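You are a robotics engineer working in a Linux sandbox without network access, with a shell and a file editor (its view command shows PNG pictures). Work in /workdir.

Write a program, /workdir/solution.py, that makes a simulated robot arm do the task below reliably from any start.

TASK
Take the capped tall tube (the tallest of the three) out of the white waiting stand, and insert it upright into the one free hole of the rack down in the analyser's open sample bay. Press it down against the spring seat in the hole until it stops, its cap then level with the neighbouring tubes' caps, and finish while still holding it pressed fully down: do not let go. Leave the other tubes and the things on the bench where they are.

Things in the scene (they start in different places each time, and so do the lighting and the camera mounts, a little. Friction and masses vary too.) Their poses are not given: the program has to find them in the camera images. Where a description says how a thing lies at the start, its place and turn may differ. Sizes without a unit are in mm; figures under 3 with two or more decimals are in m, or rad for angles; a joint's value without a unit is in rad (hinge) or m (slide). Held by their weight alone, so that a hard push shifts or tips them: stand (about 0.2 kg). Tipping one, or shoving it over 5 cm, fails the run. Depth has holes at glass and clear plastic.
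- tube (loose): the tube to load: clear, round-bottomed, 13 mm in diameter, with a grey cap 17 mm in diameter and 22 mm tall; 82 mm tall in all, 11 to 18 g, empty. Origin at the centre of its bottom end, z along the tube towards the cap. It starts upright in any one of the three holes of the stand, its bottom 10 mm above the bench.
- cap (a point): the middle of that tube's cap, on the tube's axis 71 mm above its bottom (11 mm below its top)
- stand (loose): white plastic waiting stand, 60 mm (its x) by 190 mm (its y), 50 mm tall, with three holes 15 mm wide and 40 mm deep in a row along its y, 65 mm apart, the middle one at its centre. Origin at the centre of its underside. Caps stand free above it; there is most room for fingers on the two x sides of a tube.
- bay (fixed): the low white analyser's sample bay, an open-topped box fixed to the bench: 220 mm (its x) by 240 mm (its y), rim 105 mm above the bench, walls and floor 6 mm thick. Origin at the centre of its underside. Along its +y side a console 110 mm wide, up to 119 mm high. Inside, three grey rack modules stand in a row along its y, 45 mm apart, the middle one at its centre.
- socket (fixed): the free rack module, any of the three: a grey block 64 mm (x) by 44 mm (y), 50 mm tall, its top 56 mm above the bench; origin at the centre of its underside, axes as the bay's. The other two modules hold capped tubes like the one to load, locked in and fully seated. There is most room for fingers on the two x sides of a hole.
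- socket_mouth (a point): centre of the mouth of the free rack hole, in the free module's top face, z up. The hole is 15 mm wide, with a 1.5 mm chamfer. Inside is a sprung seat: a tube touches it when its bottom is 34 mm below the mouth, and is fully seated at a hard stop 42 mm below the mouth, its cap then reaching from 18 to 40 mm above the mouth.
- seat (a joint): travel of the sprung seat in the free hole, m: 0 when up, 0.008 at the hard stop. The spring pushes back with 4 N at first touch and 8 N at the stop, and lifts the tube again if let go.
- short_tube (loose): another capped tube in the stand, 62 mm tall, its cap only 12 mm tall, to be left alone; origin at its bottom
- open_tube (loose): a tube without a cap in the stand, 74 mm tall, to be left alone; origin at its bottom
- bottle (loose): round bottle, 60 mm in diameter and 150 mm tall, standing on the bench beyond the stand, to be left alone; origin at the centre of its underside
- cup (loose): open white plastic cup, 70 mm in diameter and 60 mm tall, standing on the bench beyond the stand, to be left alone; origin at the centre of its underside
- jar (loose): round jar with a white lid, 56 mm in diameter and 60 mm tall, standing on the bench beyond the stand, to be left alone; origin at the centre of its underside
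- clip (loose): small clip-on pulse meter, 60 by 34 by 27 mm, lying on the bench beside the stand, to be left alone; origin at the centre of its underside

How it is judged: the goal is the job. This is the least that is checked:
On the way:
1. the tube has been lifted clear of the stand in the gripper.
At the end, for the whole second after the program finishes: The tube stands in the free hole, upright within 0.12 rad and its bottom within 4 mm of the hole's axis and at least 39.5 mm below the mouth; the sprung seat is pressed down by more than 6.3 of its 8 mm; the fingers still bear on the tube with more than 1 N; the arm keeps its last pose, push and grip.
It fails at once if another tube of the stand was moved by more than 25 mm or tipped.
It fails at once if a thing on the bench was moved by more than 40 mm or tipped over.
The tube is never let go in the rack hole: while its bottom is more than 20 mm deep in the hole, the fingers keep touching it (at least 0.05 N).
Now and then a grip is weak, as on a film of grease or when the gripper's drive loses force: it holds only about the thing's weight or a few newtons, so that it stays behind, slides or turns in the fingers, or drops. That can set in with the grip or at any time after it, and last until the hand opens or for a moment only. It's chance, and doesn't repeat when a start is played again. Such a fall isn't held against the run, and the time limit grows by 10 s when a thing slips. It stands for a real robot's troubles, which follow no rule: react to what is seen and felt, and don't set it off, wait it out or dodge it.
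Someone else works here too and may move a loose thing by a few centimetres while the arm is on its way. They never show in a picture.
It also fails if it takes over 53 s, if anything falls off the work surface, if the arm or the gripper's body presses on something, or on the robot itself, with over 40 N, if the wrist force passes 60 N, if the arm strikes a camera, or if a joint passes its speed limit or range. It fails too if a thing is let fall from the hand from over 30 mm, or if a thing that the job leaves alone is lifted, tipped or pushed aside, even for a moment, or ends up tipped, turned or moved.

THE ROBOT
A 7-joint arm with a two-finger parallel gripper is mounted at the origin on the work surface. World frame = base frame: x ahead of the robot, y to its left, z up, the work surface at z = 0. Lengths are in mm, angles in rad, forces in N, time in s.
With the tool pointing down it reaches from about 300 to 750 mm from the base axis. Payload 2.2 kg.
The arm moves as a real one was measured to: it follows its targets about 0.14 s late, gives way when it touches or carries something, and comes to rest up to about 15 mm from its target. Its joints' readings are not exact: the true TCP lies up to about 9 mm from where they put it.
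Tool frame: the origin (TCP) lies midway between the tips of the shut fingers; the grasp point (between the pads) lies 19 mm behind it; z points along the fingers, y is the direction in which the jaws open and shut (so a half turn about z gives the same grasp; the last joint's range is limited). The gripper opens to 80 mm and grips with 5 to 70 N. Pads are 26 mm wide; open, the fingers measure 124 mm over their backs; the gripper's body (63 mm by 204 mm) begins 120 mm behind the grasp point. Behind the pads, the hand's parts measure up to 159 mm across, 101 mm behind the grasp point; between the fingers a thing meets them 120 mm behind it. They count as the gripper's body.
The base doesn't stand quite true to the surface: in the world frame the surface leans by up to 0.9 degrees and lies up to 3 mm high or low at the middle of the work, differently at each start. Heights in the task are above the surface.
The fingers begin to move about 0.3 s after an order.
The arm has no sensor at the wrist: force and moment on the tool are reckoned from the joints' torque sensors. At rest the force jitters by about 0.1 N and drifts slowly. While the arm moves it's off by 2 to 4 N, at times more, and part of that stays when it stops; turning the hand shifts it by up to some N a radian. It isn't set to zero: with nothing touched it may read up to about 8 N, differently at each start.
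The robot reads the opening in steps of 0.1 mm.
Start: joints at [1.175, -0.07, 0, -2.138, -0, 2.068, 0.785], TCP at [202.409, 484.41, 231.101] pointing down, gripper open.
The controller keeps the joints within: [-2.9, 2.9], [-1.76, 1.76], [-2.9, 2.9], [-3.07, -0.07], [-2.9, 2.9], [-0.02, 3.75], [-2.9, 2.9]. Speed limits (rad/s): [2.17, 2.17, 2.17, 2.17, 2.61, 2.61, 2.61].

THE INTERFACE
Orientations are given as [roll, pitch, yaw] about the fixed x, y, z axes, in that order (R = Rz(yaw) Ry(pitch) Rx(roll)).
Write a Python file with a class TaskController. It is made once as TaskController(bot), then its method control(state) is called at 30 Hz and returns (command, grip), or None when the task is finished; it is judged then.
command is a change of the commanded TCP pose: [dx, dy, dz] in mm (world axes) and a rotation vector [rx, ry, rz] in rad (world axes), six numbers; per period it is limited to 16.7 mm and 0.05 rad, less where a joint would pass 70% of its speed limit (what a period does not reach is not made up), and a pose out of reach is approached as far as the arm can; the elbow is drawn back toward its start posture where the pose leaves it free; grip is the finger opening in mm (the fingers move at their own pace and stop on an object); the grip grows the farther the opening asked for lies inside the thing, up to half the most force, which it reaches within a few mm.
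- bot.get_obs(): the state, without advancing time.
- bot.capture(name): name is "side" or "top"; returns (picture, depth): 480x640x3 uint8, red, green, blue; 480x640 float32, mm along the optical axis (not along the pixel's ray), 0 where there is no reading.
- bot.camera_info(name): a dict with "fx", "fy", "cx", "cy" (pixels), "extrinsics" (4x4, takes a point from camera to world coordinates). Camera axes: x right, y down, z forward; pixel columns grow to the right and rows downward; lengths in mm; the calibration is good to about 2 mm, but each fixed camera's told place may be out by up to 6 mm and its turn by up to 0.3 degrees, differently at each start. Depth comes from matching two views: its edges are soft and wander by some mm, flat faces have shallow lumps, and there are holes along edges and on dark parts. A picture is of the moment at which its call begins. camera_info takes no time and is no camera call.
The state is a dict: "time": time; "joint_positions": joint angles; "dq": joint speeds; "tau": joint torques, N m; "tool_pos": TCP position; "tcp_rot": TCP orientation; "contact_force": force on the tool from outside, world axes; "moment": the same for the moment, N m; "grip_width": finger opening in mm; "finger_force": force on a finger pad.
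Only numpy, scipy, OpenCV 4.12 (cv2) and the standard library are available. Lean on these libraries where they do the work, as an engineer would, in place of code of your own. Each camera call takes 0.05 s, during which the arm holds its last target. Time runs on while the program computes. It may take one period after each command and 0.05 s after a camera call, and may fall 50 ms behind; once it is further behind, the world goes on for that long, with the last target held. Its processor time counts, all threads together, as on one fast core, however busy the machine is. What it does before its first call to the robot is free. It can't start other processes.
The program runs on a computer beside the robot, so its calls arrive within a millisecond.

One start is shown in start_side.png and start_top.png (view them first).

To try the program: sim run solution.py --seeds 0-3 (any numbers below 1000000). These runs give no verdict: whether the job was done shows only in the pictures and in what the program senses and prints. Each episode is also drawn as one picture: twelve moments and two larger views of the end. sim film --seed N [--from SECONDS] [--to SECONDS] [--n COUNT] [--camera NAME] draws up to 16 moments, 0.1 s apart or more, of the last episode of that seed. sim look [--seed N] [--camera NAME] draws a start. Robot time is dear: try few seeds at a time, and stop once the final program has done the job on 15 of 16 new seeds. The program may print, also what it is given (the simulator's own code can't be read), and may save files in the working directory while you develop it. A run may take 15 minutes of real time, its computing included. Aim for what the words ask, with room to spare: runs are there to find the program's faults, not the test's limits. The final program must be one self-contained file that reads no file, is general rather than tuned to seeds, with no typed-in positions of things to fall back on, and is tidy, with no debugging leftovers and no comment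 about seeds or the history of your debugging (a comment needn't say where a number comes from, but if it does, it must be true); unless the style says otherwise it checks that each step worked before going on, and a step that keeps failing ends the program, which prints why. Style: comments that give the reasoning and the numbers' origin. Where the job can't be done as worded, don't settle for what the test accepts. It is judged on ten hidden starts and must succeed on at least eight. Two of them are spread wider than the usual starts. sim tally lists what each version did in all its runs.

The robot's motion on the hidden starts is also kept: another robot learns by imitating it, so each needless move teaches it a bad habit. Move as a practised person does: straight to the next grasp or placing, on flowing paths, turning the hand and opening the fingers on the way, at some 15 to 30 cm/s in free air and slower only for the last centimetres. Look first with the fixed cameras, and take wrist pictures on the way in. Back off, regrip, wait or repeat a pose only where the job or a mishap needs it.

View /workdir/start_side.png

View /workdir/start_top.png

```bash
cd /workdir; ls -la; sim --help; sim run --help; sim look --help; sim film --help; nproc; python3 -V
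```

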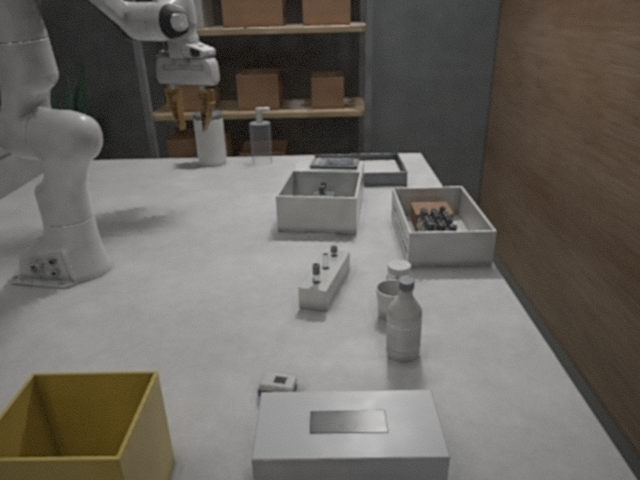

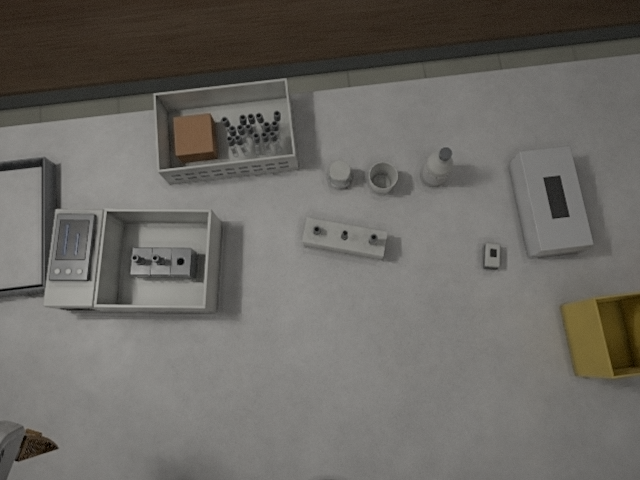

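```text
total 732
drwxr-xr-x  3 agent agent   4096 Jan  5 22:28 .
drwxr-xr-x 23 root  root    4096 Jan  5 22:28 ..
drwxr-xr-x  2 agent agent   4096 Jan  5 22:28 pics
-rw-r--r--  1 agent agent 381245 Jan  1  1970 start_side.png
-rw-r--r--  1 agent agent 352024 Jan  1  1970 start_top.png
usage: sim [-h] {run,look,film,tally} ...

positional arguments:
  {run,look,film,tally}

options:
  -h, --help            show this help message and exit
usage: sim run [-h] [--seeds SEEDS] [--film] program

positional arguments:
  program

options:
  -h, --help     show this help message and exit
  --seeds SEEDS
  --film
usage: sim look [-h] [--seed SEED] [--camera CAMERA]

options:
  -h, --help       show this help message and exit
  --seed SEED
  --camera CAMERA
usage: sim film [-h] [--seed SEED] [--from START] [--to STOP] [--n N]
                [--camera CAMERA]

options:
  -h, --help       show this help message and exit
  --seed SEED
  --from START
  --to STOP
  --n N
  --camera CAMERA
4
Python 3.13.15
```

```bash
cd /workdir; mkdir -p data; cat > cap.py <<'E'
import numpy as np, pickle, os, time
class TaskController:
    def __init__(s,bot):
        s.bot=bot
    def control(s,st):
        d={'st':st}
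        for n in('top','side'):
            d[n]=[s.bot.capture(n) for i in range(4)]
            d[n+'_i']=s.bot.camera_info(n)
        print(st, d['top_i'], d['side_i'])
        k=abs(hash(d['top_i']['extrinsics'][0][3]))%100000
        print('key',k, os.getcwd())
        pickle.dump(d,open('data/s_%d.pkl'%k,'wb'))
        return None
E
time sim run cap.py --seeds 0-7; ls data pics
```

```text
seed 0: ran (1.7 s)
  peaks (forces smoothed over 0.04 s; joint_speed as a share of its limit): {'wrist_N': 0.03, 'joint_speed': 0.0}
  printed:
    {'time': 0.0, 'joint_positions': array([ 1.17499521e+00, -6.93223887e-02, -8.45540653e-04, -2.13747048e+00,
           -2.47637376e-08,  2.06789791e+00,  7.85009252e-01]), 'dq': array([-0.00263721, -0.00060882, -0.00196117,  0.00040133,  0.00112482,
            0.00304804,  0.00042033]), 'tau': array([  0.63389493, -28.80842392,   0.64239691,  22.74218446,
             0.79644692,   2.10770273,  -0.09329644]), 'tool_pos': array([202.88274638, 484.40324241, 230.93224107]), 'tcp_rot': array([-3.14153411e+00,  2.50211112e-04,  1.17414247e+00]), 'contact_force': array([ 1.58864783,  0.99788654, -1.54033831]), 'moment': array([ 0.12279867, -0.33290563, -0.08914022]), 'finger_force': 0.0, 'grip_width': 80.497} {'fx': 511.87977018606256, 'fy': 511.87977018606256, 'cx': 331.2085139209725, 'cy': 243.87737047208864, 'extrinsics': array([[ 2.17545218e-02, -9.75450390e-01,  2.19142138e-01,
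             3.19243890e+02],
           [-9.99752889e-01, -2.02228984e-02,  9.23013660e-03,
            -8.84141759e+01],
           [-4.57185116e-03, -2.19288783e-01, -9.75649285e-01,
             1.20666452e+03],
           [ 0.00000000e+00,  0.00000000e+00,  0.00000000e+00,
             1.00000000e+00]])} {'fx': 518.6195612590707, 'fy': 518.6195612590707, 'cx': 317.9533854574373, 'cy': 241.82123859028076, 'extrinsics': array([[ 9.99882800e-01, -1.52774948e-02,  9.92078968e-04,
             5.74469924e+02],
           [-7.37064419e-03, -4.23572269e-01,  9.05832328e-01,
            -1.12338323e+03],
           [-1.34186316e-02, -9.05733477e-01, -4.23635232e-01,
             5.66524477e+02],
           [ 0.00000000e+00,  0.00000000e+00,  0.00000000e+00,
             1.00000000e+00]])}
    key 8191 /workdir
seed 1: ran (1.7 s)
  peaks (forces smoothed over 0.04 s; joint_speed as a share of its limit): {'wrist_N': 0.05, 'joint_speed': 0.0}
  printed:
    {'time': 0.0, 'joint_positions': array([ 1.17500101e+00, -6.93195478e-02, -8.46636377e-04, -2.13747619e+00,
            1.56459321e-06,  2.06791489e+00,  7.84997420e-01]), 'dq': array([-0.00223023, -0.00026598,  0.00271224,  0.00269217,  0.00186418,
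            0.00164817,  0.0008994 ]), 'tau': array([  0.14048343, -27.78191568,   0.16409945,  23.55425684,
             0.56793681,   2.81411998,  -0.1074069 ]), 'tool_pos': array([202.88112112, 484.40674113, 230.92958837]), 'tcp_rot': array([-3.14153264e+00,  2.41776416e-04,  1.17415826e+00]), 'contact_force': array([-0.41927989, -2.4168539 , -0.43673879]), 'moment': array([-0.08867529,  0.026264  , -0.09734473]), 'finger_force': 0.0, 'grip_width': 80.497} {'fx': 511.87977018606256, 'fy': 511.87977018606256, 'cx': 331.2085139209725, 'cy': 243.87737047208864, 'extrinsics': array([[-1.10478788e-01, -9.70637059e-01,  2.13677646e-01,
             3.33032915e+02],
           [-9.93878015e-01,  1.07686684e-01, -2.46996024e-02,
            -5.66890952e+01],
           [ 9.64112444e-04, -2.15098297e-01, -9.76591928e-01,
             1.18885072e+03],
           [ 0.00000000e+00,  0.00000000e+00,  0.00000000e+00,
             1.00000000e+00]])} {'fx': 518.6195612590707, 'fy': 518.6195612590707, 'cx': 317.9533854574373, 'cy': 241.82123859028076, 'extrinsics': array([[ 9.99479094e-01, -7.08470886e-03, -3.14856812e-02,
             5.97862290e+02],
           [ 2.56336509e-02, -4.18462202e-01,  9.07872404e-01,
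            -1.12071495e+03],
           [-1.96075791e-02, -9.08206580e-01, -4.18062616e-01,
             5.68907367e+02],
           [ 0.00000000e+00,  0.00000000e+00,  0.00000000e+00,
             1.00000000e+00]])}
    key 2669 /workdir
seed 2: ran (1.7 s)
  peaks (forces smoothed over 0.04 s; joint_speed as a share of its limit): {'wrist_N': 0.03, 'joint_speed': 0.0}
  printed:
    {'time': 0.0, 'joint_positions': array([ 1.17500877e+00, -6.93161212e-02, -8.52570326e-04, -2.13747146e+00,
           -4.78332935e-06,  2.06791973e+00,  7.85001217e-01]), 'dq': array([ 0.00159618,  0.00079234,  0.00127123, -0.00246359,  0.00081757,
            0.00038913,  0.00047686]), 'tau': array([ -0.10116046, -29.07804553,  -0.1042196 ,  23.32862734,
             0.45202115,   2.49981098,  -0.0290963 ]), 'tool_pos': array([202.882775  , 484.40947633, 230.93041277]), 'tcp_rot': array([-3.14153781e+00,  2.35637080e-04,  1.17415933e+00]), 'contact_force': array([-0.13715595,  0.28396227, -1.71189609]), 'moment': array([0.05113764, 0.11513179, 0.01192394]), 'finger_force': 0.0, 'grip_width': 80.497} {'fx': 511.87977018606256, 'fy': 511.87977018606256, 'cx': 331.2085139209725, 'cy': 243.87737047208864, 'extrinsics': array([[ 1.35505360e-01, -9.65249973e-01,  2.23451977e-01,
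             3.12966077e+02],
           [-9.90722939e-01, -1.29659474e-01,  4.06998620e-02,
            -9.86709283e+01],
           [-1.03128749e-02, -2.26894049e-01, -9.73864844e-01,
             1.18565484e+03],
           [ 0.00000000e+00,  0.00000000e+00,  0.00000000e+00,
             1.00000000e+00]])} {'fx': 518.6195612590707, 'fy': 518.6195612590707, 'cx': 317.9533854574373, 'cy': 241.82123859028076, 'extrinsics': array([[ 9.99563767e-01,  2.95342009e-02, -7.63675996e-05,
             5.74290175e+02],
           [ 1.20157193e-02, -4.04298592e-01,  9.14548124e-01,
            -1.11621131e+03],
           [ 2.69795727e-02, -9.14150086e-01, -4.04477098e-01,
             5.65115813e+02],
           [ 0.00000000e+00,  0.00000000e+00,  0.00000000e+00,
             1.00000000e+00]])}
    key 79384 /workdir
seed 3: ran (1.7 s)
  peaks (forces smoothed over 0.04 s; joint_speed as a share of its limit): {'wrist_N': 0.03, 'joint_speed': 0.0}
  printed:
    {'time': 0.0, 'joint_positions': array([ 1.17500346e+00, -6.93175445e-02, -8.91805707e-04, -2.13747298e+00,
            9.38785492e-06,  2.06791172e+00,  7.85003187e-01]), 'dq': array([ 1.94818832e-04,  1.60862206e-03, -6.87290376e-04, -1.38918085e-03,
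           -1.57481126e-05, -2.26291273e-03,  1.21334938e-04]), 'tau': array([ 7.12876706e-01, -2.70482826e+01,  7.08749445e-01,  2.12059896e+01,
            6.33949391e-01,  1.92938593e+00, -1.15171055e-02]), 'tool_pos': array([202.89985566, 484.39907024, 230.92974728]), 'tcp_rot': array([-3.14152264e+00,  2.43744908e-04,  1.17410614e+00]), 'contact_force': array([0.91657483, 0.9668243 , 1.98121716]), 'moment': array([ 0.12661632, -0.10734793, -0.01351513]), 'finger_force': 0.0, 'grip_width': 80.497} {'fx': 511.87977018606256, 'fy': 511.87977018606256, 'cx': 331.2085139209725, 'cy': 243.87737047208864, 'extrinsics': array([[ 1.47956878e-02, -9.80944638e-01,  1.93723270e-01,
             3.26892883e+02],
           [-9.99860804e-01, -1.30207663e-02,  1.04322903e-02,
            -9.50930366e+01],
           [-7.71107382e-03, -1.93850658e-01, -9.81000745e-01,
             1.21406289e+03],
           [ 0.00000000e+00,  0.00000000e+00,  0.00000000e+00,
             1.00000000e+00]])} {'fx': 518.6195612590707, 'fy': 518.6195612590707, 'cx': 317.9533854574373, 'cy': 241.82123859028076, 'extrinsics': array([[ 9.99208389e-01,  3.68822731e-02, -1.49095119e-02,
             5.83374819e+02],
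           [ 2.91846058e-02, -4.24918413e-01,  9.04761074e-01,
            -1.11053438e+03],
           [ 2.70343189e-02, -9.04479983e-01, -4.25658438e-01,
             5.58761314e+02],
           [ 0.00000000e+00,  0.00000000e+00,  0.00000000e+00,
             1.00000000e+00]])}
    key 30150 /workdir
seed 4: ran (1.7 s)
  peaks (forces smoothed over 0.04 s; joint_speed as a share of its limit): {'wrist_N': 0.03, 'joint_speed': 0.0}
  printed:
    {'time': 0.0, 'joint_positions': array([ 1.17500219e+00, -6.93195021e-02, -8.46828001e-04, -2.13746718e+00,
            2.80498879e-06,  2.06791142e+00,  7.84990496e-01]), 'dq': array([-0.00080397, -0.00097579, -0.00106301,  0.000906  ,  0.00150805,
           -0.00076336, -0.00024449]), 'tau': array([ -1.32194333, -28.1134569 ,  -1.33276273,  23.79735095,
            -0.05910836,   3.09309178,  -0.25770259]), 'tool_pos': array([202.88142894, 484.40956377, 230.93344792]), 'tcp_rot': array([-3.14153153e+00,  2.36284932e-04,  1.17416557e+00]), 'contact_force': array([-3.38178026, -1.16570211, -0.51546531]), 'moment': array([-0.13895218,  0.5136568 , -0.19679606]), 'finger_force': 0.0, 'grip_width': 80.497} {'fx': 511.87977018606256, 'fy': 511.87977018606256, 'cx': 331.2085139209725, 'cy': 243.87737047208864, 'extrinsics': array([[-2.97398477e-02, -9.76959959e-01,  2.11340435e-01,
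             3.45663694e+02],
           [-9.99551220e-01,  2.98270660e-02, -2.77586191e-03,
            -8.36310989e+01],
           [-3.59175918e-03, -2.11328144e-01, -9.77408571e-01,
             1.21476971e+03],
           [ 0.00000000e+00,  0.00000000e+00,  0.00000000e+00,
             1.00000000e+00]])} {'fx': 518.6195612590707, 'fy': 518.6195612590707, 'cx': 317.9533854574373, 'cy': 241.82123859028076, 'extrinsics': array([[ 9.99233498e-01, -3.64889086e-02,  1.41766062e-02,
             5.72361539e+02],
           [-2.87661744e-02, -4.38814851e-01,  8.98116938e-01,
            -1.10819110e+03],
           [-2.65504015e-02, -8.97836336e-01, -4.39528145e-01,
             5.72305759e+02],
           [ 0.00000000e+00,  0.00000000e+00,  0.00000000e+00,
             1.00000000e+00]])}
    key 10009 /workdir
seed 5: ran (1.7 s)
  peaks (forces smoothed over 0.04 s; joint_speed as a share of its limit): {'wrist_N': 0.06, 'joint_speed': 0.0}
  printed:
    {'time': 0.0, 'joint_positions': array([ 1.17500357e+00, -6.93221034e-02, -8.51029601e-04, -2.13748095e+00,
            4.18927566e-06,  2.06790422e+00,  7.84988677e-01]), 'dq': array([-0.00127647, -0.00129879,  0.00075727,  0.00037802,  0.00092061,
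           -0.00280891, -0.00134972]), 'tau': array([ -0.31219072, -28.62980294,  -0.3199868 ,  23.23485826,
             0.60109454,   2.77655828,   0.15144782]), 'tool_pos': array([202.87944759, 484.40192838, 230.92777998]), 'tcp_rot': array([-3.14153002e+00,  2.54651912e-04,  1.17416393e+00]), 'contact_force': array([-0.6267166 , -0.86259868, -0.47783984]), 'moment': array([-0.24197606,  0.0968516 ,  0.14837302]), 'finger_force': 0.0, 'grip_width': 80.497} {'fx': 511.87977018606256, 'fy': 511.87977018606256, 'cx': 331.2085139209725, 'cy': 243.87737047208864, 'extrinsics': array([[-3.53910764e-02, -9.76980523e-01,  2.10372357e-01,
             3.22468140e+02],
           [-9.99284259e-01,  3.74087016e-02,  5.61778801e-03,
            -9.42952351e+01],
           [-1.33582262e-02, -2.10022965e-01, -9.77605192e-01,
             1.21638399e+03],
           [ 0.00000000e+00,  0.00000000e+00,  0.00000000e+00,
             1.00000000e+00]])} {'fx': 518.6195612590707, 'fy': 518.6195612590707, 'cx': 317.9533854574373, 'cy': 241.82123859028076, 'extrinsics': array([[ 9.99723086e-01, -3.98757794e-03, -2.31915967e-02,
             5.80908254e+02],
           [ 1.95141449e-02, -4.10293319e-01,  9.11744806e-01,
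            -1.12909292e+03],
           [-1.31510106e-02, -9.11944895e-01, -4.10101889e-01,
             5.72257586e+02],
           [ 0.00000000e+00,  0.00000000e+00,  0.00000000e+00,
             1.00000000e+00]])}
    key 7458 /workdir
seed 6: ran (1.7 s)
  peaks (forces smoothed over 0.04 s; joint_speed as a share of its limit): {'wrist_N': 0.02, 'joint_speed': 0.0}
  printed:
    {'time': 0.0, 'joint_positions': array([ 1.17499481e+00, -6.93259774e-02, -8.46752297e-04, -2.13747395e+00,
           -6.99531525e-06,  2.06791740e+00,  7.84999098e-01]), 'dq': array([ 0.00011914, -0.00096216, -0.00080849,  0.00092319,  0.00061559,
           -0.00082612,  0.0001896 ]), 'tau': array([ -0.66310512, -27.69817572,  -0.68957911,  21.94178991,
             0.55302038,   1.92384407,   0.19052128]), 'tool_pos': array([202.88694044, 484.40689115, 230.9342263 ]), 'tcp_rot': array([-3.14154015e+00,  2.30600690e-04,  1.17415434e+00]), 'contact_force': array([0.32782597, 1.98030671, 0.05050602]), 'moment': array([ 0.2880984 , -0.05127529,  0.22312151]), 'finger_force': 0.0, 'grip_width': 80.497} {'fx': 511.87977018606256, 'fy': 511.87977018606256, 'cx': 331.2085139209725, 'cy': 243.87737047208864, 'extrinsics': array([[-1.63680150e-02, -9.73227408e-01,  2.29260770e-01,
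             3.26618421e+02],
           [-9.99857003e-01,  1.49572214e-02, -7.89012712e-03,
            -7.68098724e+01],
           [ 4.24978387e-03, -2.29357132e-01, -9.73333060e-01,
             1.18920680e+03],
           [ 0.00000000e+00,  0.00000000e+00,  0.00000000e+00,
             1.00000000e+00]])} {'fx': 518.6195612590707, 'fy': 518.6195612590707, 'cx': 317.9533854574373, 'cy': 241.82123859028076, 'extrinsics': array([[ 9.99959930e-01, -8.10036134e-03, -3.81073057e-03,
             5.81829625e+02],
           [ 2.96721956e-05, -4.22685400e-01,  9.06276477e-01,
            -1.09635598e+03],
           [-8.95190711e-03, -9.06240276e-01, -4.22668223e-01,
             5.58848607e+02],
           [ 0.00000000e+00,  0.00000000e+00,  0.00000000e+00,
             1.00000000e+00]])}
    key 87014 /workdir
seed 7: ran (1.7 s)
  peaks (forces smoothed over 0.04 s; joint_speed as a share of its limit): {'wrist_N': 0.03, 'joint_speed': 0.0}
  printed:
    {'time': 0.0, 'joint_positions': array([ 1.17499684e+00, -6.93152359e-02, -8.63352672e-04, -2.13748404e+00,
            2.79363955e-06,  2.06790735e+00,  7.84998763e-01]), 'dq': array([ 0.0001125 ,  0.00060088,  0.00212942, -0.00098655,  0.00115159,
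            0.001137  , -0.00113517]), 'tau': array([ 7.32525989e-01, -2.83416114e+01,  6.36378687e-01,  2.29680187e+01,
            7.00007019e-01,  2.55697856e+00, -1.19843431e-02]), 'tool_pos': array([202.88848644, 484.39702698, 230.92301301]), 'tcp_rot': array([-3.14153040e+00,  2.61475848e-04,  1.17413548e+00]), 'contact_force': array([ 0.54483008, -1.26849748, -0.10403207]), 'moment': array([-0.15704975, -0.06169309,  0.00209007]), 'finger_force': 0.0, 'grip_width': 80.497} {'fx': 511.87977018606256, 'fy': 511.87977018606256, 'cx': 331.2085139209725, 'cy': 243.87737047208864, 'extrinsics': array([[ 1.02232218e-01, -9.64203065e-01,  2.44665123e-01,
             2.94757546e+02],
           [-9.94753226e-01, -9.81465437e-02,  2.88665201e-02,
            -9.30054961e+01],
           [-3.82015102e-03, -2.46332508e-01, -9.69177848e-01,
             1.19368749e+03],
           [ 0.00000000e+00,  0.00000000e+00,  0.00000000e+00,
             1.00000000e+00]])} {'fx': 518.6195612590707, 'fy': 518.6195612590707, 'cx': 317.9533854574373, 'cy': 241.82123859028076, 'extrinsics': array([[ 9.99782914e-01, -2.05951036e-02, -3.15683490e-03,
             5.63015269e+02],
           [-5.72774764e-03, -4.17342800e-01,  9.08731082e-01,
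            -1.13137877e+03],
           [-2.00328931e-02, -9.08515729e-01, -4.17370165e-01,
             5.54933066e+02],
           [ 0.00000000e+00,  0.00000000e+00,  0.00000000e+00,
             1.00000000e+00]])}
    key 28262 /workdir
8 run
data:
s_10009.pkl
s_2669.pkl
s_28262.pkl
s_30150.pkl
s_7458.pkl
s_79384.pkl
s_8191.pkl
s_87014.pkl

pics:

real	0m11.722s
user	0m0.027s
sys	0m0.000s
```

```bash
cd /workdir; i=0; for k in 8191 2669 79384 30150 10009 7458 87014 28262; do mv data/s_$k.pkl data/start$i.pkl; i=$((i+1)); done
cat > v.py <<'E'
import numpy as np,pickle,cv2
def cloud(d,I):
    v,u=np.mgrid[:480,:640]
    P=np.stack([(u-I['cx'])/I['fx']*d,(v-I['cy'])/I['fy']*d,d],-1)
    E=I['extrinsics'];return P@E[:3,:3].T+E[:3,3]
def hm(d,I,lo=-10,hi=130):
    P=cloud(d,I);h=cv2.applyColorMap(np.clip((P[...,2]-lo)/(hi-lo)*255,0,255).astype('u1'),cv2.COLORMAP_TURBO);h[d==0]=0;return h
if __name__=='__main__':
    D=[pickle.load(open(f'data/start{i}.pkl','rb')) for i in range(8)]
    cv2.imwrite('a.png',np.vstack([np.hstack([D[i*3+j]['top'][0][0] for j in range(3)]) for i in range(2)]))
    d=D[0]
    r=lambda a:cv2.resize(a,None,fx=4,fy=4,interpolation=cv2.INTER_NEAREST)
    cv2.imwrite('b.png',np.vstack([r(a[190:330,30:420]) for a in (d['top'][0][0][...,::-1],hm(d['top'][0][1],d['top_i']),hm(d['top'][1][1],d['top_i']))]))
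    r=lambda a:cv2.resize(a,None,fx=5,fy=5,interpolation=cv2.INTER_NEAREST)
    cv2.imwrite('c.png',np.hstack([r(a[140:330,260:380]) for a in (d['side'][0][0][...,::-1],hm(d['side'][0][1],d['side_i']),hm(d['side'][1][1],d['side_i']))]))
E
python3 v.py
```

View /workdir/a.png

View /workdir/b.png

View /workdir/c.png

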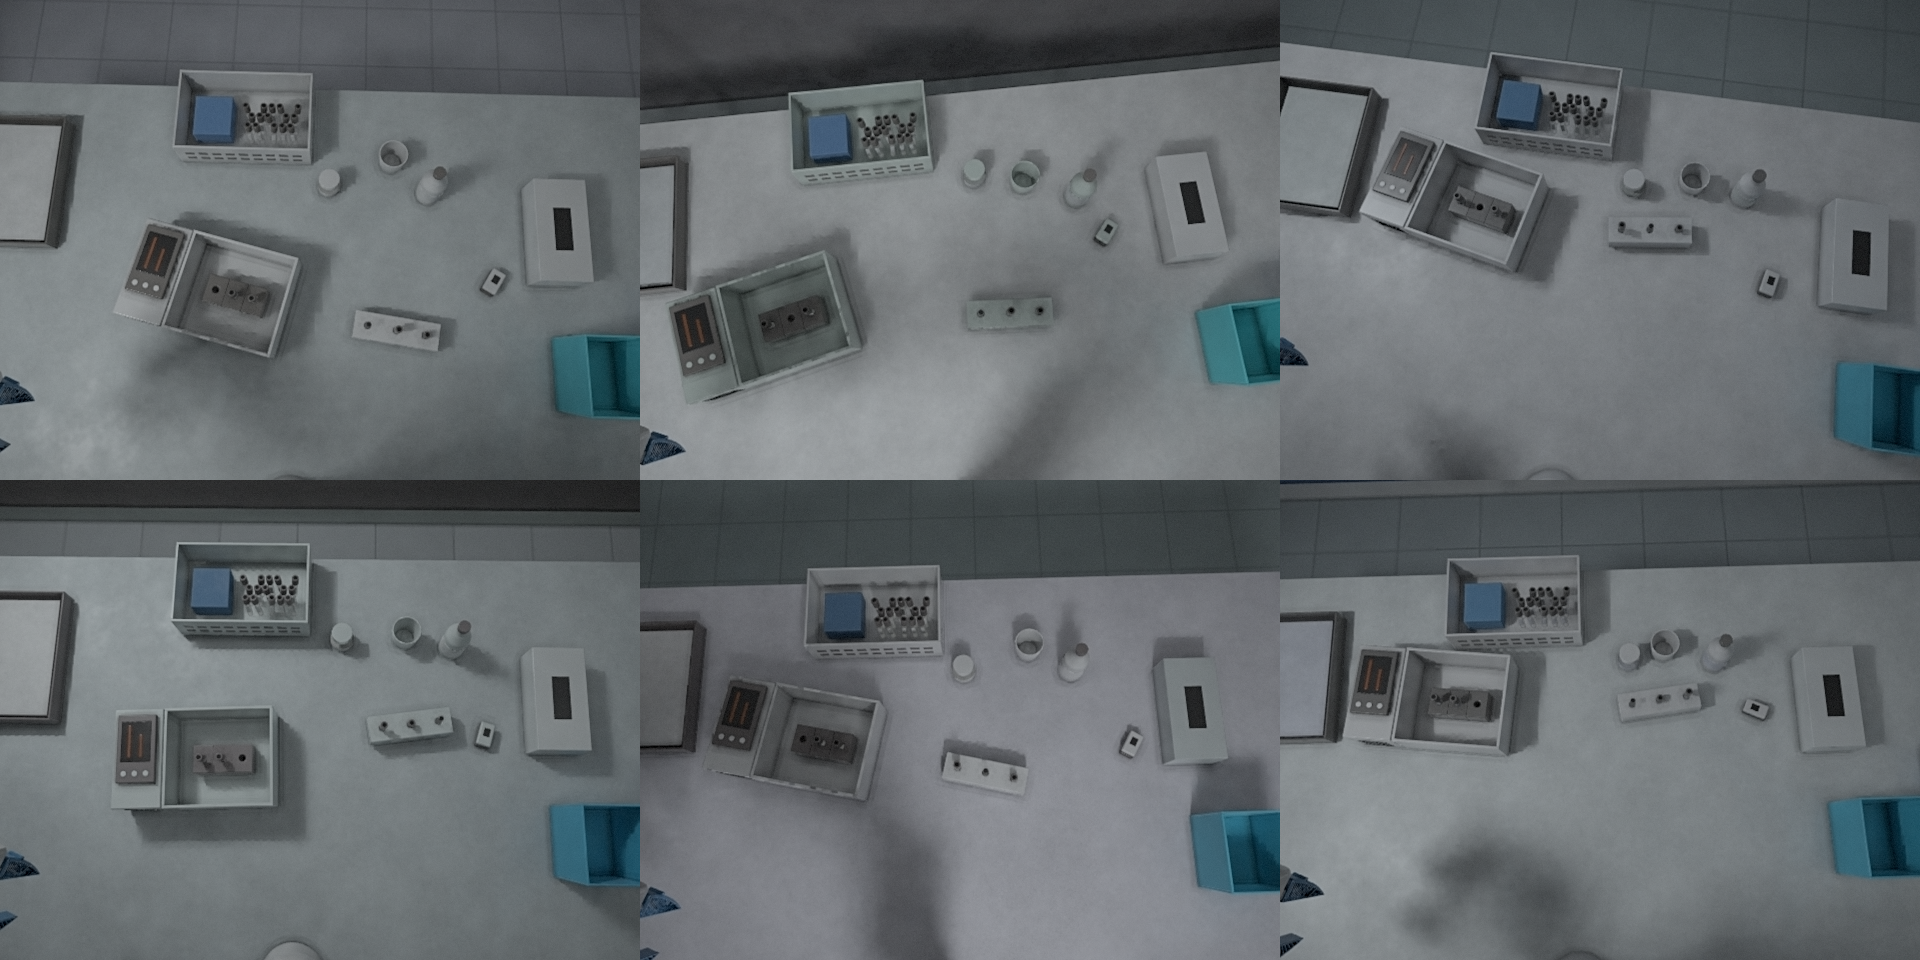

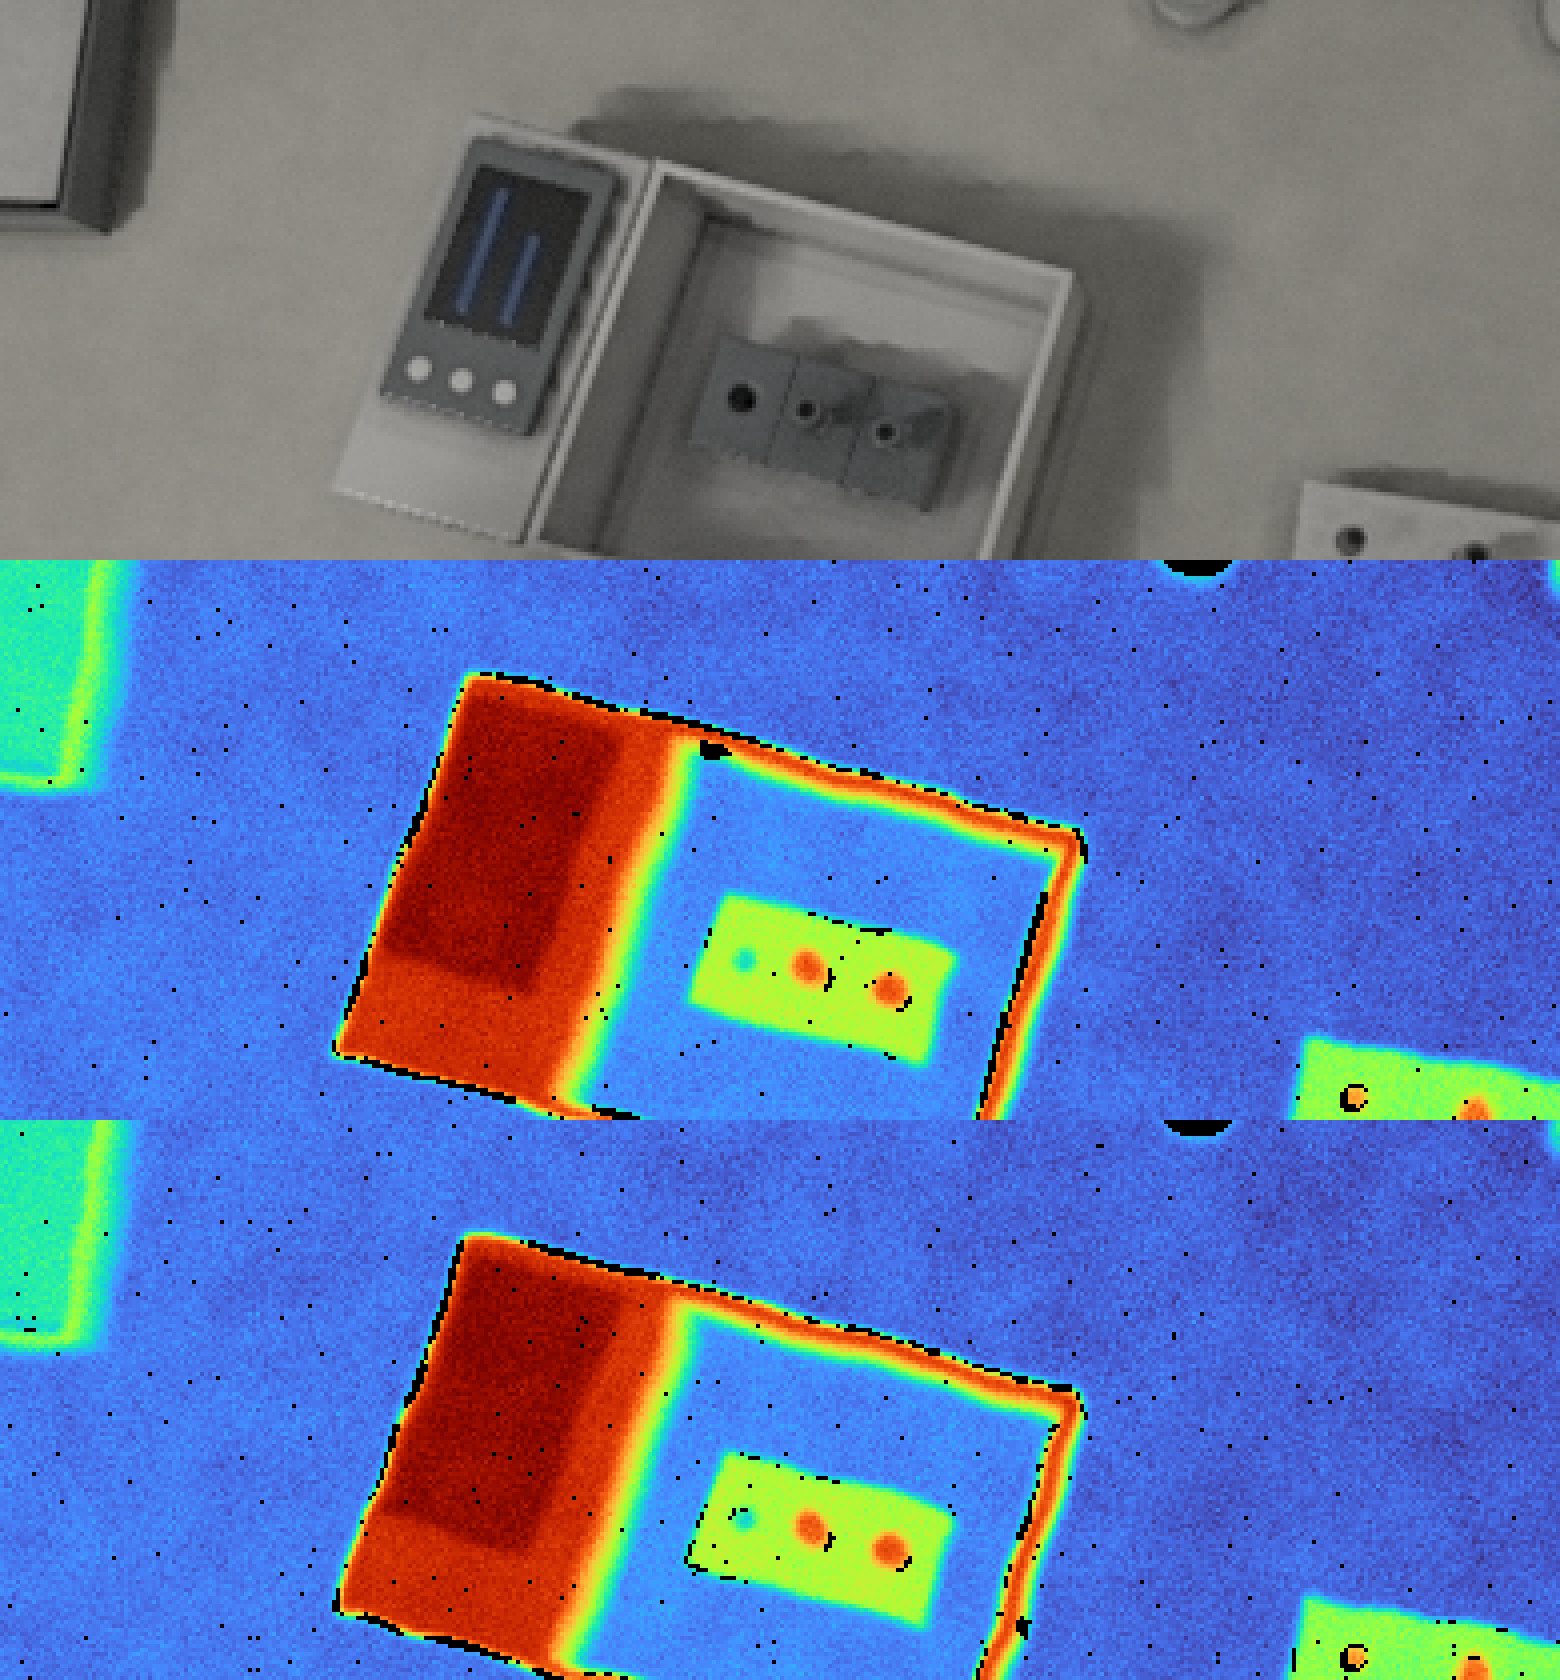

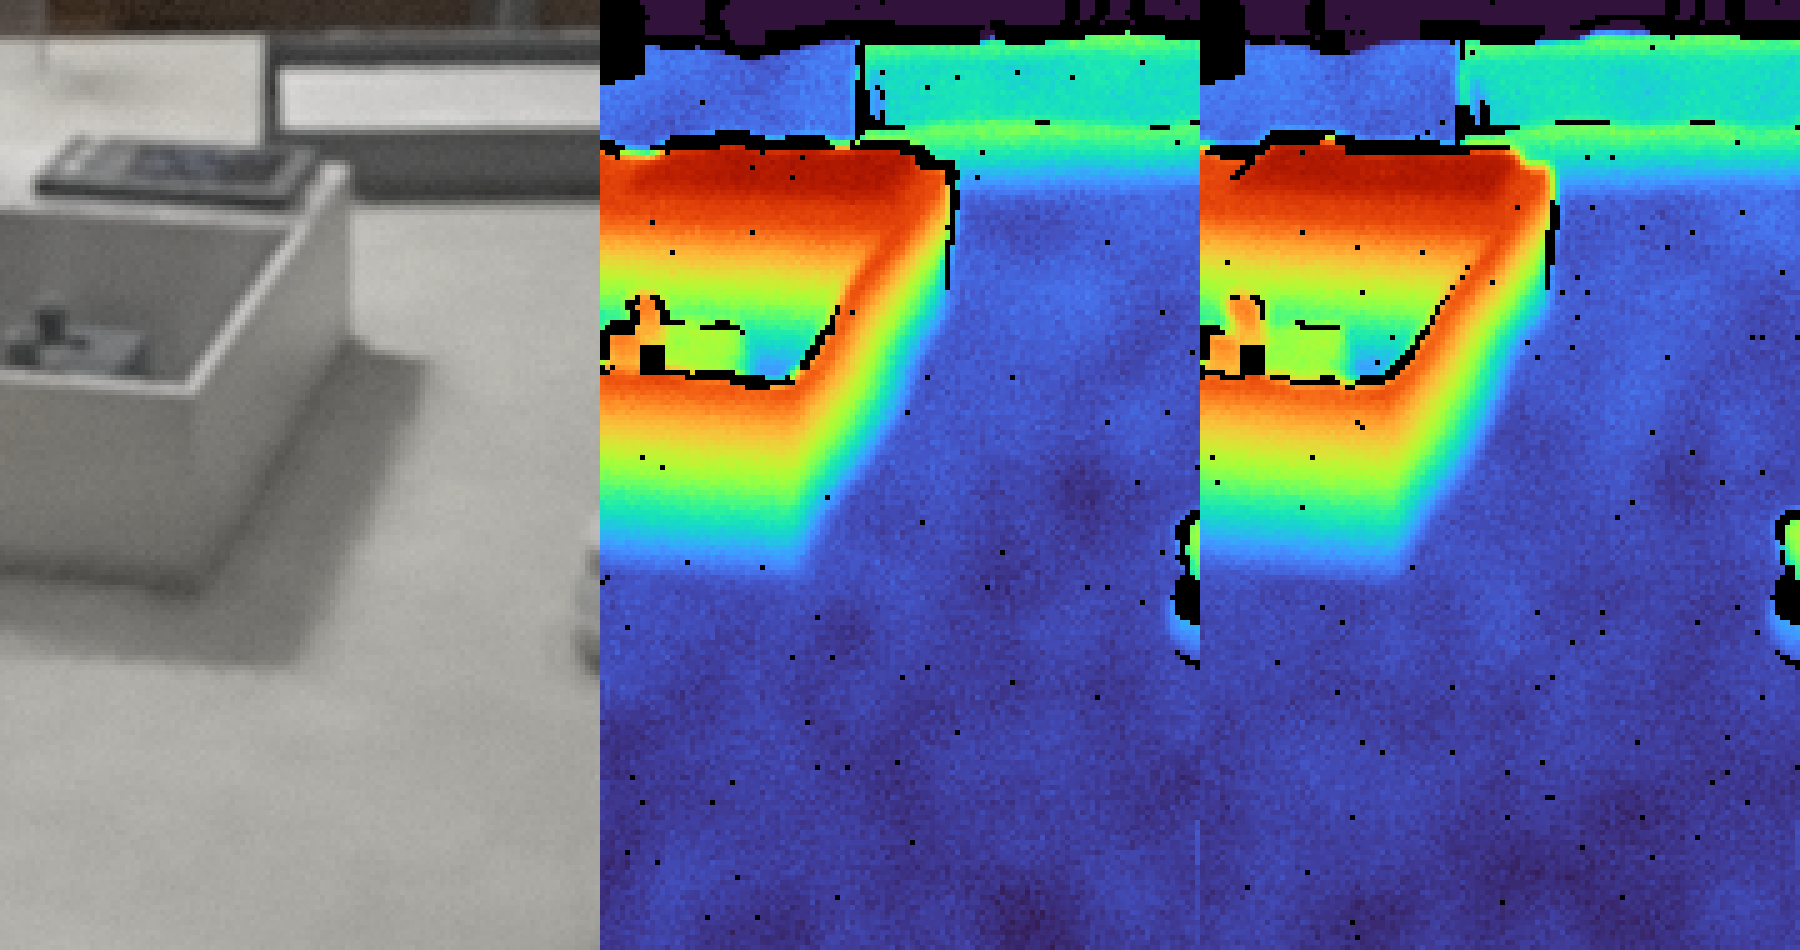

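```bash
cd /workdir; cat > p0.py <<'E'
import numpy as np,pickle,cv2
from scipy import ndimage as ni
from v import cloud,hm
def proj(P,I):
    E=I['extrinsics'];c=(np.asarray(P)-E[:3,3])@E[:3,:3];return np.stack([c[...,0]/c[...,2]*I['fx']+I['cx'],c[...,1]/c[...,2]*I['fy']+I['cy']],-1)
def plane(P):
    Q=P[::4,::4].reshape(-1,3);Q=Q[(abs(Q[:,2])<25)&(Q[:,0]>200)&(Q[:,0]<800)&(abs(Q[:,1])<500)]
    A=np.c_[Q[:,:2],np.ones(len(Q))];k=np.ones(len(Q),bool)
    for t in(8,4,3,3):
        c=np.linalg.lstsq(A[k],Q[k,2],rcond=None)[0];k=abs(A@c-Q[:,2])<t
    return c
def find(d,I):
    P=cloud(d,I);c=plane(P);h=P[...,2]-P[...,:2]@c[:2]-c[2]
    m=((h>42)&(h<63)&(d>0)).astype('u1');m=cv2.morphologyEx(ni.binary_fill_holes(m).astype('u1') if 0 else cv2.morphologyEx(m,cv2.MORPH_CLOSE,np.ones((3,3))),cv2.MORPH_OPEN,np.ones((5,5)))
    n,L=cv2.connectedComponents(m);o=[]
    for i in range(1,n):
        Q=P[(L==i)&(d>0)]
        if len(Q)<500:continue
        r=cv2.minAreaRect(Q[:,:2].astype('f4'));o.append((r,np.median(h[L==i]),np.median(Q[:,2])))
    return c,o
if __name__=='__main__':
  rows=[];np.set_printoptions(precision=4,suppress=True)
  for i in range(8):
    D=pickle.load(open(f'data/start{i}.pkl','rb'))
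    c,o=find(D['top'][0][1],D['top_i']);c2=plane(cloud(D['side'][0][1],D['side_i']));print(i,c,c@[500,0,1],c2,c2@[500,0,1])
    for r,h,z in o:
        print('   ',np.round(r[0]),np.round(r[1]),round(r[2]),round(h,1))
        if 180<max(r[1])<205 and 50<min(r[1])<75:
            row=[]
            for n in('top','side'):
                u,v=proj([*r[0],z],D[n+'_i']).astype(int)
                for a in(cv2.convertScaleAbs(D[n][0][0][...,::-1],alpha=1.4),hm(D[n][0][1],D[n+'_i'],z-20,z+50)):
                    row.append(cv2.resize(a[v-40:v+35,u-50:u+50] if n=='top' else a[v-40:v+35,u-35:u+35],None,fx=5,fy=5,interpolation=cv2.INTER_NEAREST))
            rows.append(np.hstack(row))
  cv2.imwrite('a.png',np.vstack(rows[:5]))
E
python3 p0.py
```

View /workdir/a.png

```text
0 [-0.003   0.0081  8.5509] 7.050055580063979 [-0.0045  0.0113  3.2551] 1.0279078161244959
    [893. 217.] [110.  94.] 1 56.5
    [458. 138.] [138.  66.] 78 54.7
    [ 386. -227.] [190.  61.] 82 49.2
1 [-0.0128  0.0039  4.5958] -1.8118626228511996 [-0.015  -0.0005  8.5904] 1.0791632651387202
    [889. 227.] [ 95. 109.] 88 56.0
    [461. 327.] [ 70. 138.] 14 54.8
    [ 420. -153.] [186.  58.] 86 49.7
2 [ 0.0041  0.0121 -1.5234] 0.5257206959313281 [ 0.0071  0.012  -1.3804] 2.1666179877166387
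    [898. 221.] [ 96. 109.] 89 56.0
    [620. 260.] [137.  67.] 78 55.0
    [ 621. -135.] [ 62. 185.] 7 49.4
3 [ 0.0125  0.0003 -4.4756] 1.793845517668081 [  0.0165  -0.0001 -16.9653] -8.719100031525477
    [891. 215.] [110.  97.] 5 55.7
    [ 558. -266.] [ 61. 186.] 7 50.0
    [475. 165.] [ 66. 134.] 3 55.4
4 [-0.0092 -0.0009  6.1833] 1.583897596983486 [-0.011  -0.0013  8.4417] 2.9643527570397223
    [890. 221.] [ 95. 113.] 90 55.0
    [564. 258.] [139.  65.] 78 55.0
    [ 484. -116.] [186.  61.] 76 49.9
5 [ 0.0006  0.0129 -2.2496] -1.9430026882127156 [0.0017 0.016  4.638 ] 5.507408742968939
    [893. 219.] [ 95. 111.] 90 55.2
    [ 629. -204.] [ 62. 190.] 7 48.9
    [640. 271.] [138.  70.] 83 55.1
6 [-0.0072  0.0003  6.1894] 2.594793684781847 [-0.0088  0.002   8.2835] 3.867519729285152
    [894. 221.] [ 95. 112.] 89 55.2
    [ 635. -214.] [187.  62.] 79 49.5
    [617. 169.] [135.  69.] 87 55.4
7 [ 0.0121  0.0119 -5.0957] 0.9474283322496904 [0.0081 0.0129 1.9404] 5.988907883567473
    [890. 219.] [107.  96.] 2 56.0
    [583. 132.] [137.  70.] 85 54.9
    [ 553. -331.] [ 63. 190.] 12 49.6
```

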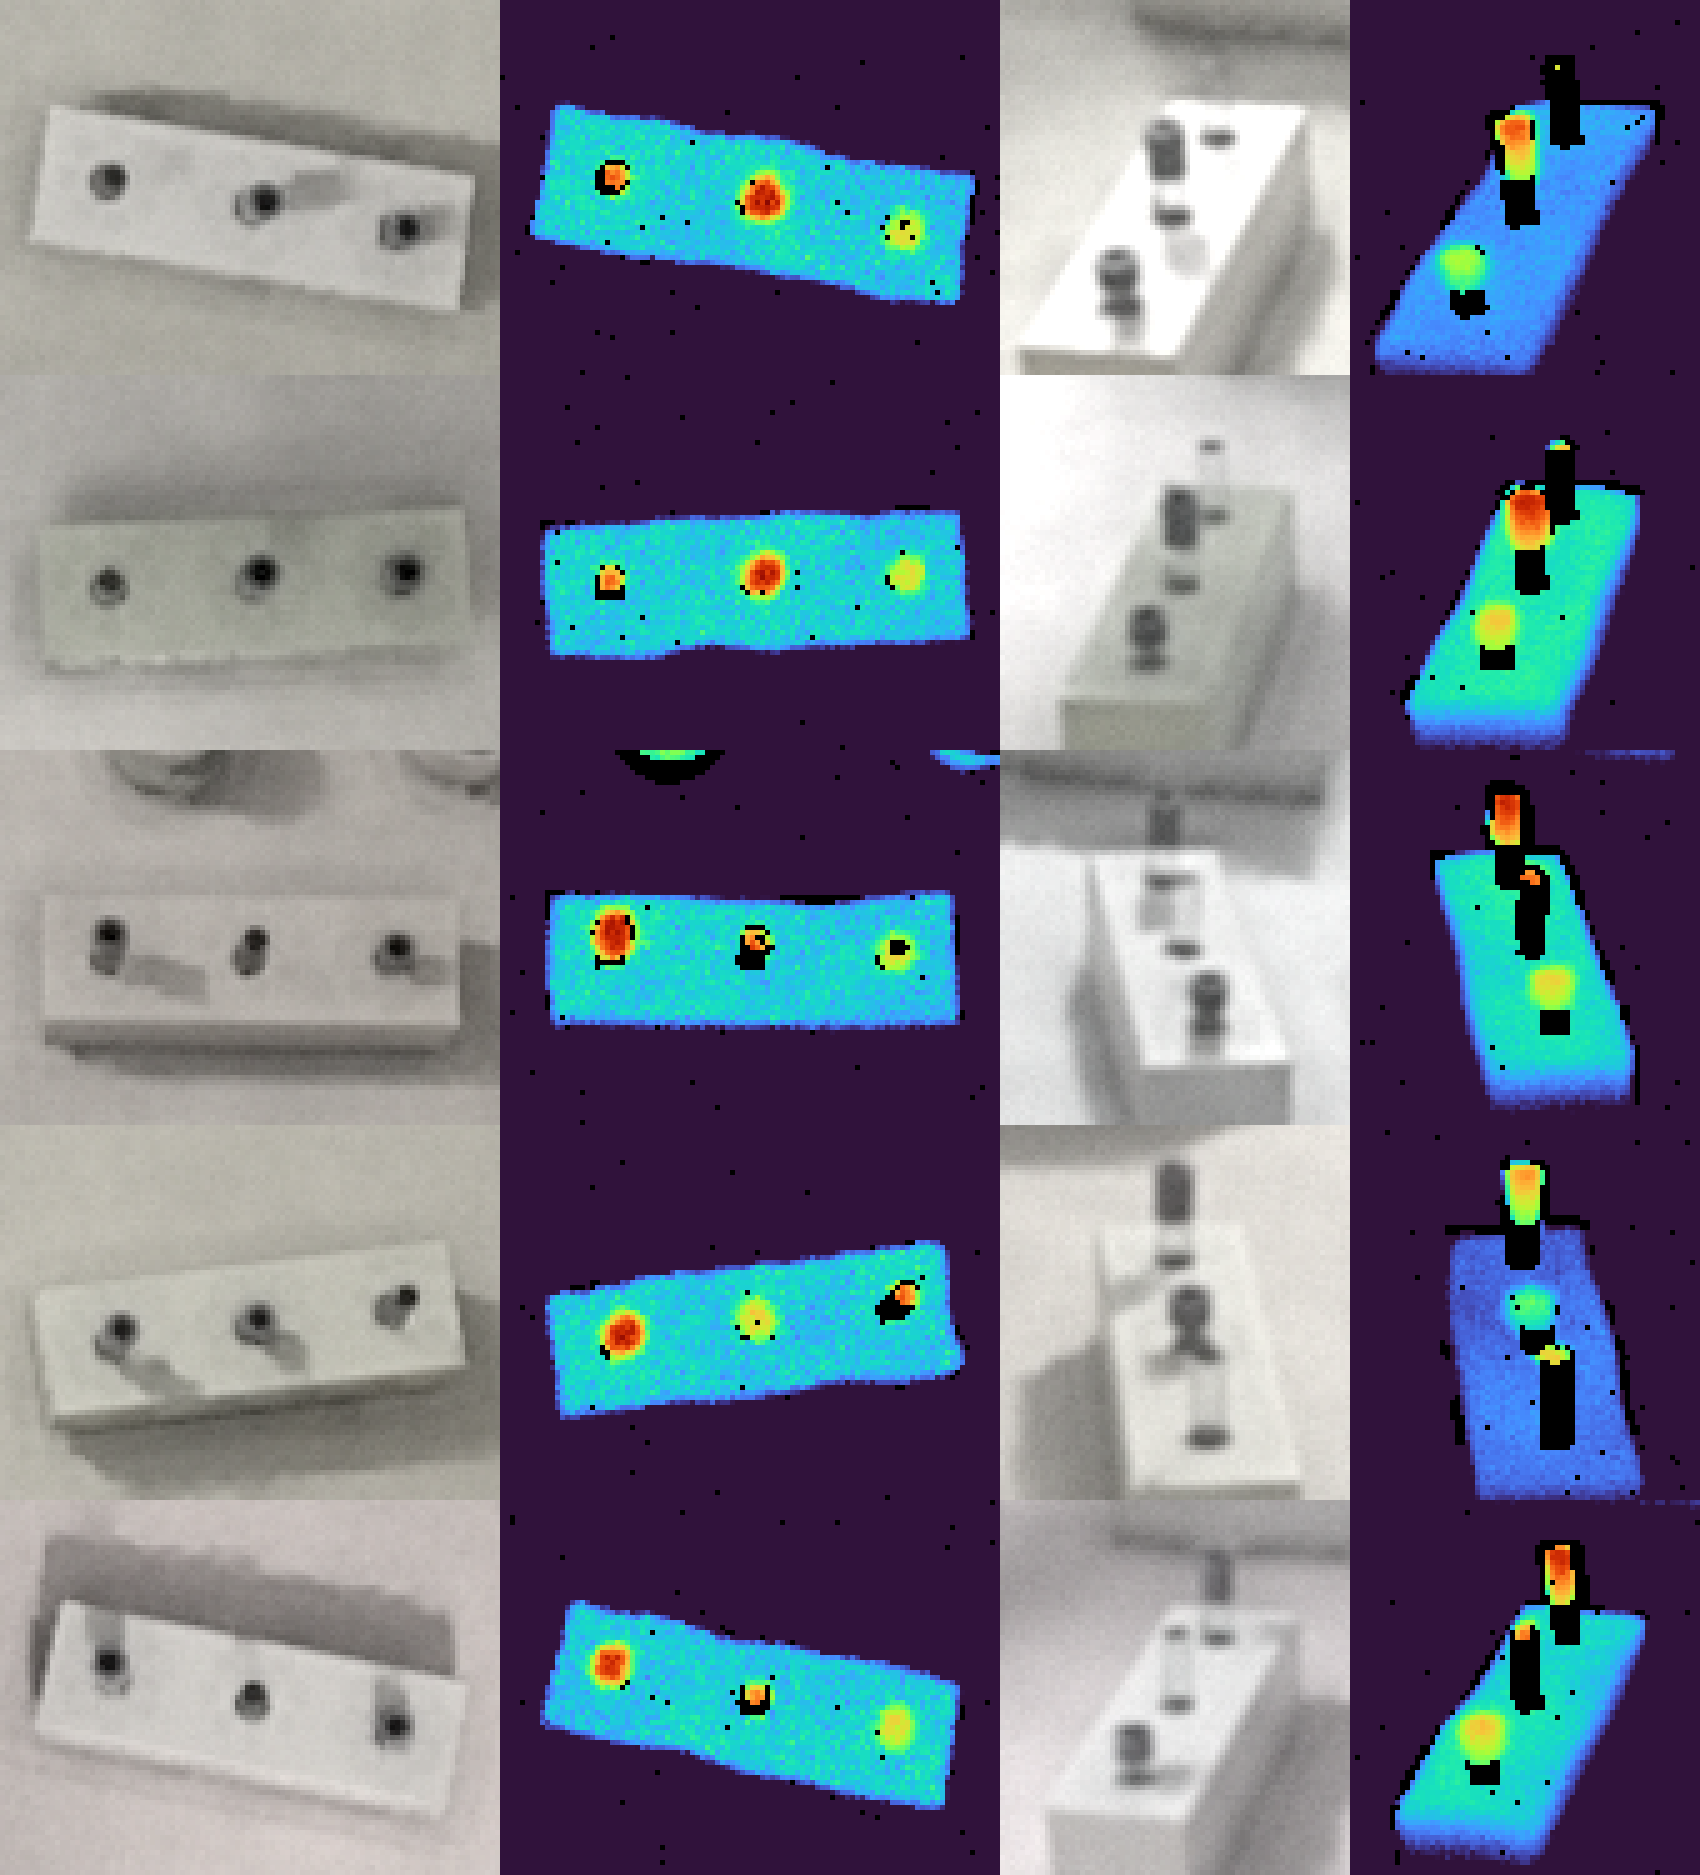

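```bash
cd /workdir; cat > ex.py <<'E'
import numpy as np, pickle, cv2
from scipy.spatial.transform import Rotation as Ro
from scipy import ndimage as ni
E
sed -n '2,5p' v.py >> ex.py; sed -n '/^def proj/,/return c,o/p' p0.py >> ex.py; cat >> ex.py <<'E'
class TaskController:
    def __init__(s,bot):
        s.bot=bot;s.g=s.run();s.log=[];s.shots=[];s.grip=80
    def control(s,st):
        s.st=st
        if not s.log: s.p=st['tool_pos'].copy();s.R=Ro.from_euler('xyz',st['tcp_rot'])
        r=next(s.g,None)
        if r is None:
            k=int(abs(s.I['top']['extrinsics'][0][3])*1000)
            pickle.dump(dict(log=s.log,shots=s.shots,I=s.I),open('data/ex_%d.pkl'%k,'wb'));print(k);return None
        p,R=r;c=np.r_[p-s.p,(R*s.R.inv()).as_rotvec()];s.p,s.R=p,R
        s.log.append((st,p,R.as_rotvec(),s.grip));return c,s.grip
    def shot(s):
        d={}
        for n in('top','side'):
            d[n+'_st']=s.bot.get_obs();d[n]=s.bot.capture(n)
        s.shots.append(d);return d
    def move(s,p,yaw,T=None,w=.8):
        p=np.array(p,float);p0,R0=s.p,s.R;rv=(Ro.from_euler('xyz',[np.pi,0,yaw])*R0.inv()).as_rotvec()
        n=int(30*(T or max(.7,np.linalg.norm(p-p0)/180,np.linalg.norm(rv)/.7)))
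        for i in range(n):
            t=(i+1)/n;t=t*t*(3-2*t);yield p0+(p-p0)*t,Ro.from_rotvec(rv*t)*R0
        for i in range(int(w*30)):yield s.p,s.R
        s.shot();s.shot()
    def run(s):
        s.I={n:s.bot.camera_info(n) for n in('top','side')}
        d=s.shot();c,o=find(d['top'][1],s.I['top'])
        S=[r[0] for r,h,z in o if 180<max(r[1])<205][0];B=[r[0] for r,h,z in o if 128<max(r[1])<145][0]
        h=np.pi/2
        yield from s.move([*B,200],h)
        s.grip=45
        yield from s.move([*(np.add(B,S)/2),180],h)
        yield from s.move([*S,180],h)
        yield from s.move([*S,125],h)
        for dd in([3,0],[6,0],[6,3],[6,6],[3,6],[0,6],[0,0]):
            yield from s.move([*np.add(S,dd),125],h,.3,.6)
        s.grip=17
        yield from s.move([*S,200],h)
        yield from s.move([*B,200],h)
        yield from s.move([*B,135],h)
        s.grip=45
        yield from s.move([*B,220],h)
        yield from s.move([500,-400,300],h)
        yield from s.move([500,-400,300],h/2)
        yield from s.move([500,-400,300],0)
E
sim run ex.py --seeds 0-2; ls pics
```

```text
seed 0: stopped at 33.33 s: the program stopped with an error, or used up its computing time (33.33 s)
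  peaks (forces smoothed over 0.04 s; joint_speed as a share of its limit): {'wrist_N': 1.27, 'joint_speed': 0.4}
  printed:
    Traceback (most recent call last):
      File "/workdir/ex.py", line 34, in control
        pickle.dump(dict(log=s.log,shots=s.shots,I=s.I),open('data/ex_%d.pkl'%k,'wb'));print(k);return None
        ~~~~~~~~~~~^^^^^^^^^^^^^^^^^^^^^^^^^^^^^^^^^^^^^^^^^^^^^^^^^^^^^^^^^^^^^^^^^^^
    OSError: [Errno 27] File too large
seed 1: stopped at 34.87 s: the program stopped with an error, or used up its computing time (34.87 s)
  peaks (forces smoothed over 0.04 s; joint_speed as a share of its limit): {'wrist_N': 1.32, 'joint_speed': 0.4}
  printed:
    Traceback (most recent call last):
      File "/workdir/ex.py", line 34, in control
        pickle.dump(dict(log=s.log,shots=s.shots,I=s.I),open('data/ex_%d.pkl'%k,'wb'));print(k);return None
        ~~~~~~~~~~~^^^^^^^^^^^^^^^^^^^^^^^^^^^^^^^^^^^^^^^^^^^^^^^^^^^^^^^^^^^^^^^^^^^
    OSError: [Errno 27] File too large
seed 2: stopped at 34.50 s: the program stopped with an error, or used up its computing time (34.5 s)
  peaks (forces smoothed over 0.04 s; joint_speed as a share of its limit): {'wrist_N': 1.32, 'joint_speed': 0.4}
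  printed:
    Traceback (most recent call last):
      File "/workdir/ex.py", line 34, in control
        pickle.dump(dict(log=s.log,shots=s.shots,I=s.I),open('data/ex_%d.pkl'%k,'wb'));print(k);return None
        ~~~~~~~~~~~^^^^^^^^^^^^^^^^^^^^^^^^^^^^^^^^^^^^^^^^^^^^^^^^^^^^^^^^^^^^^^^^^^^
    OSError: [Errno 27] File too large
seed 0 drawn, picture: /workdir/pics/film_11_0.png
seed 1 drawn, picture: /workdir/pics/film_11_1.png
seed 2 drawn, picture: /workdir/pics/film_11_2.png
3 run
film_11_0.png
film_11_1.png
film_11_2.png
```

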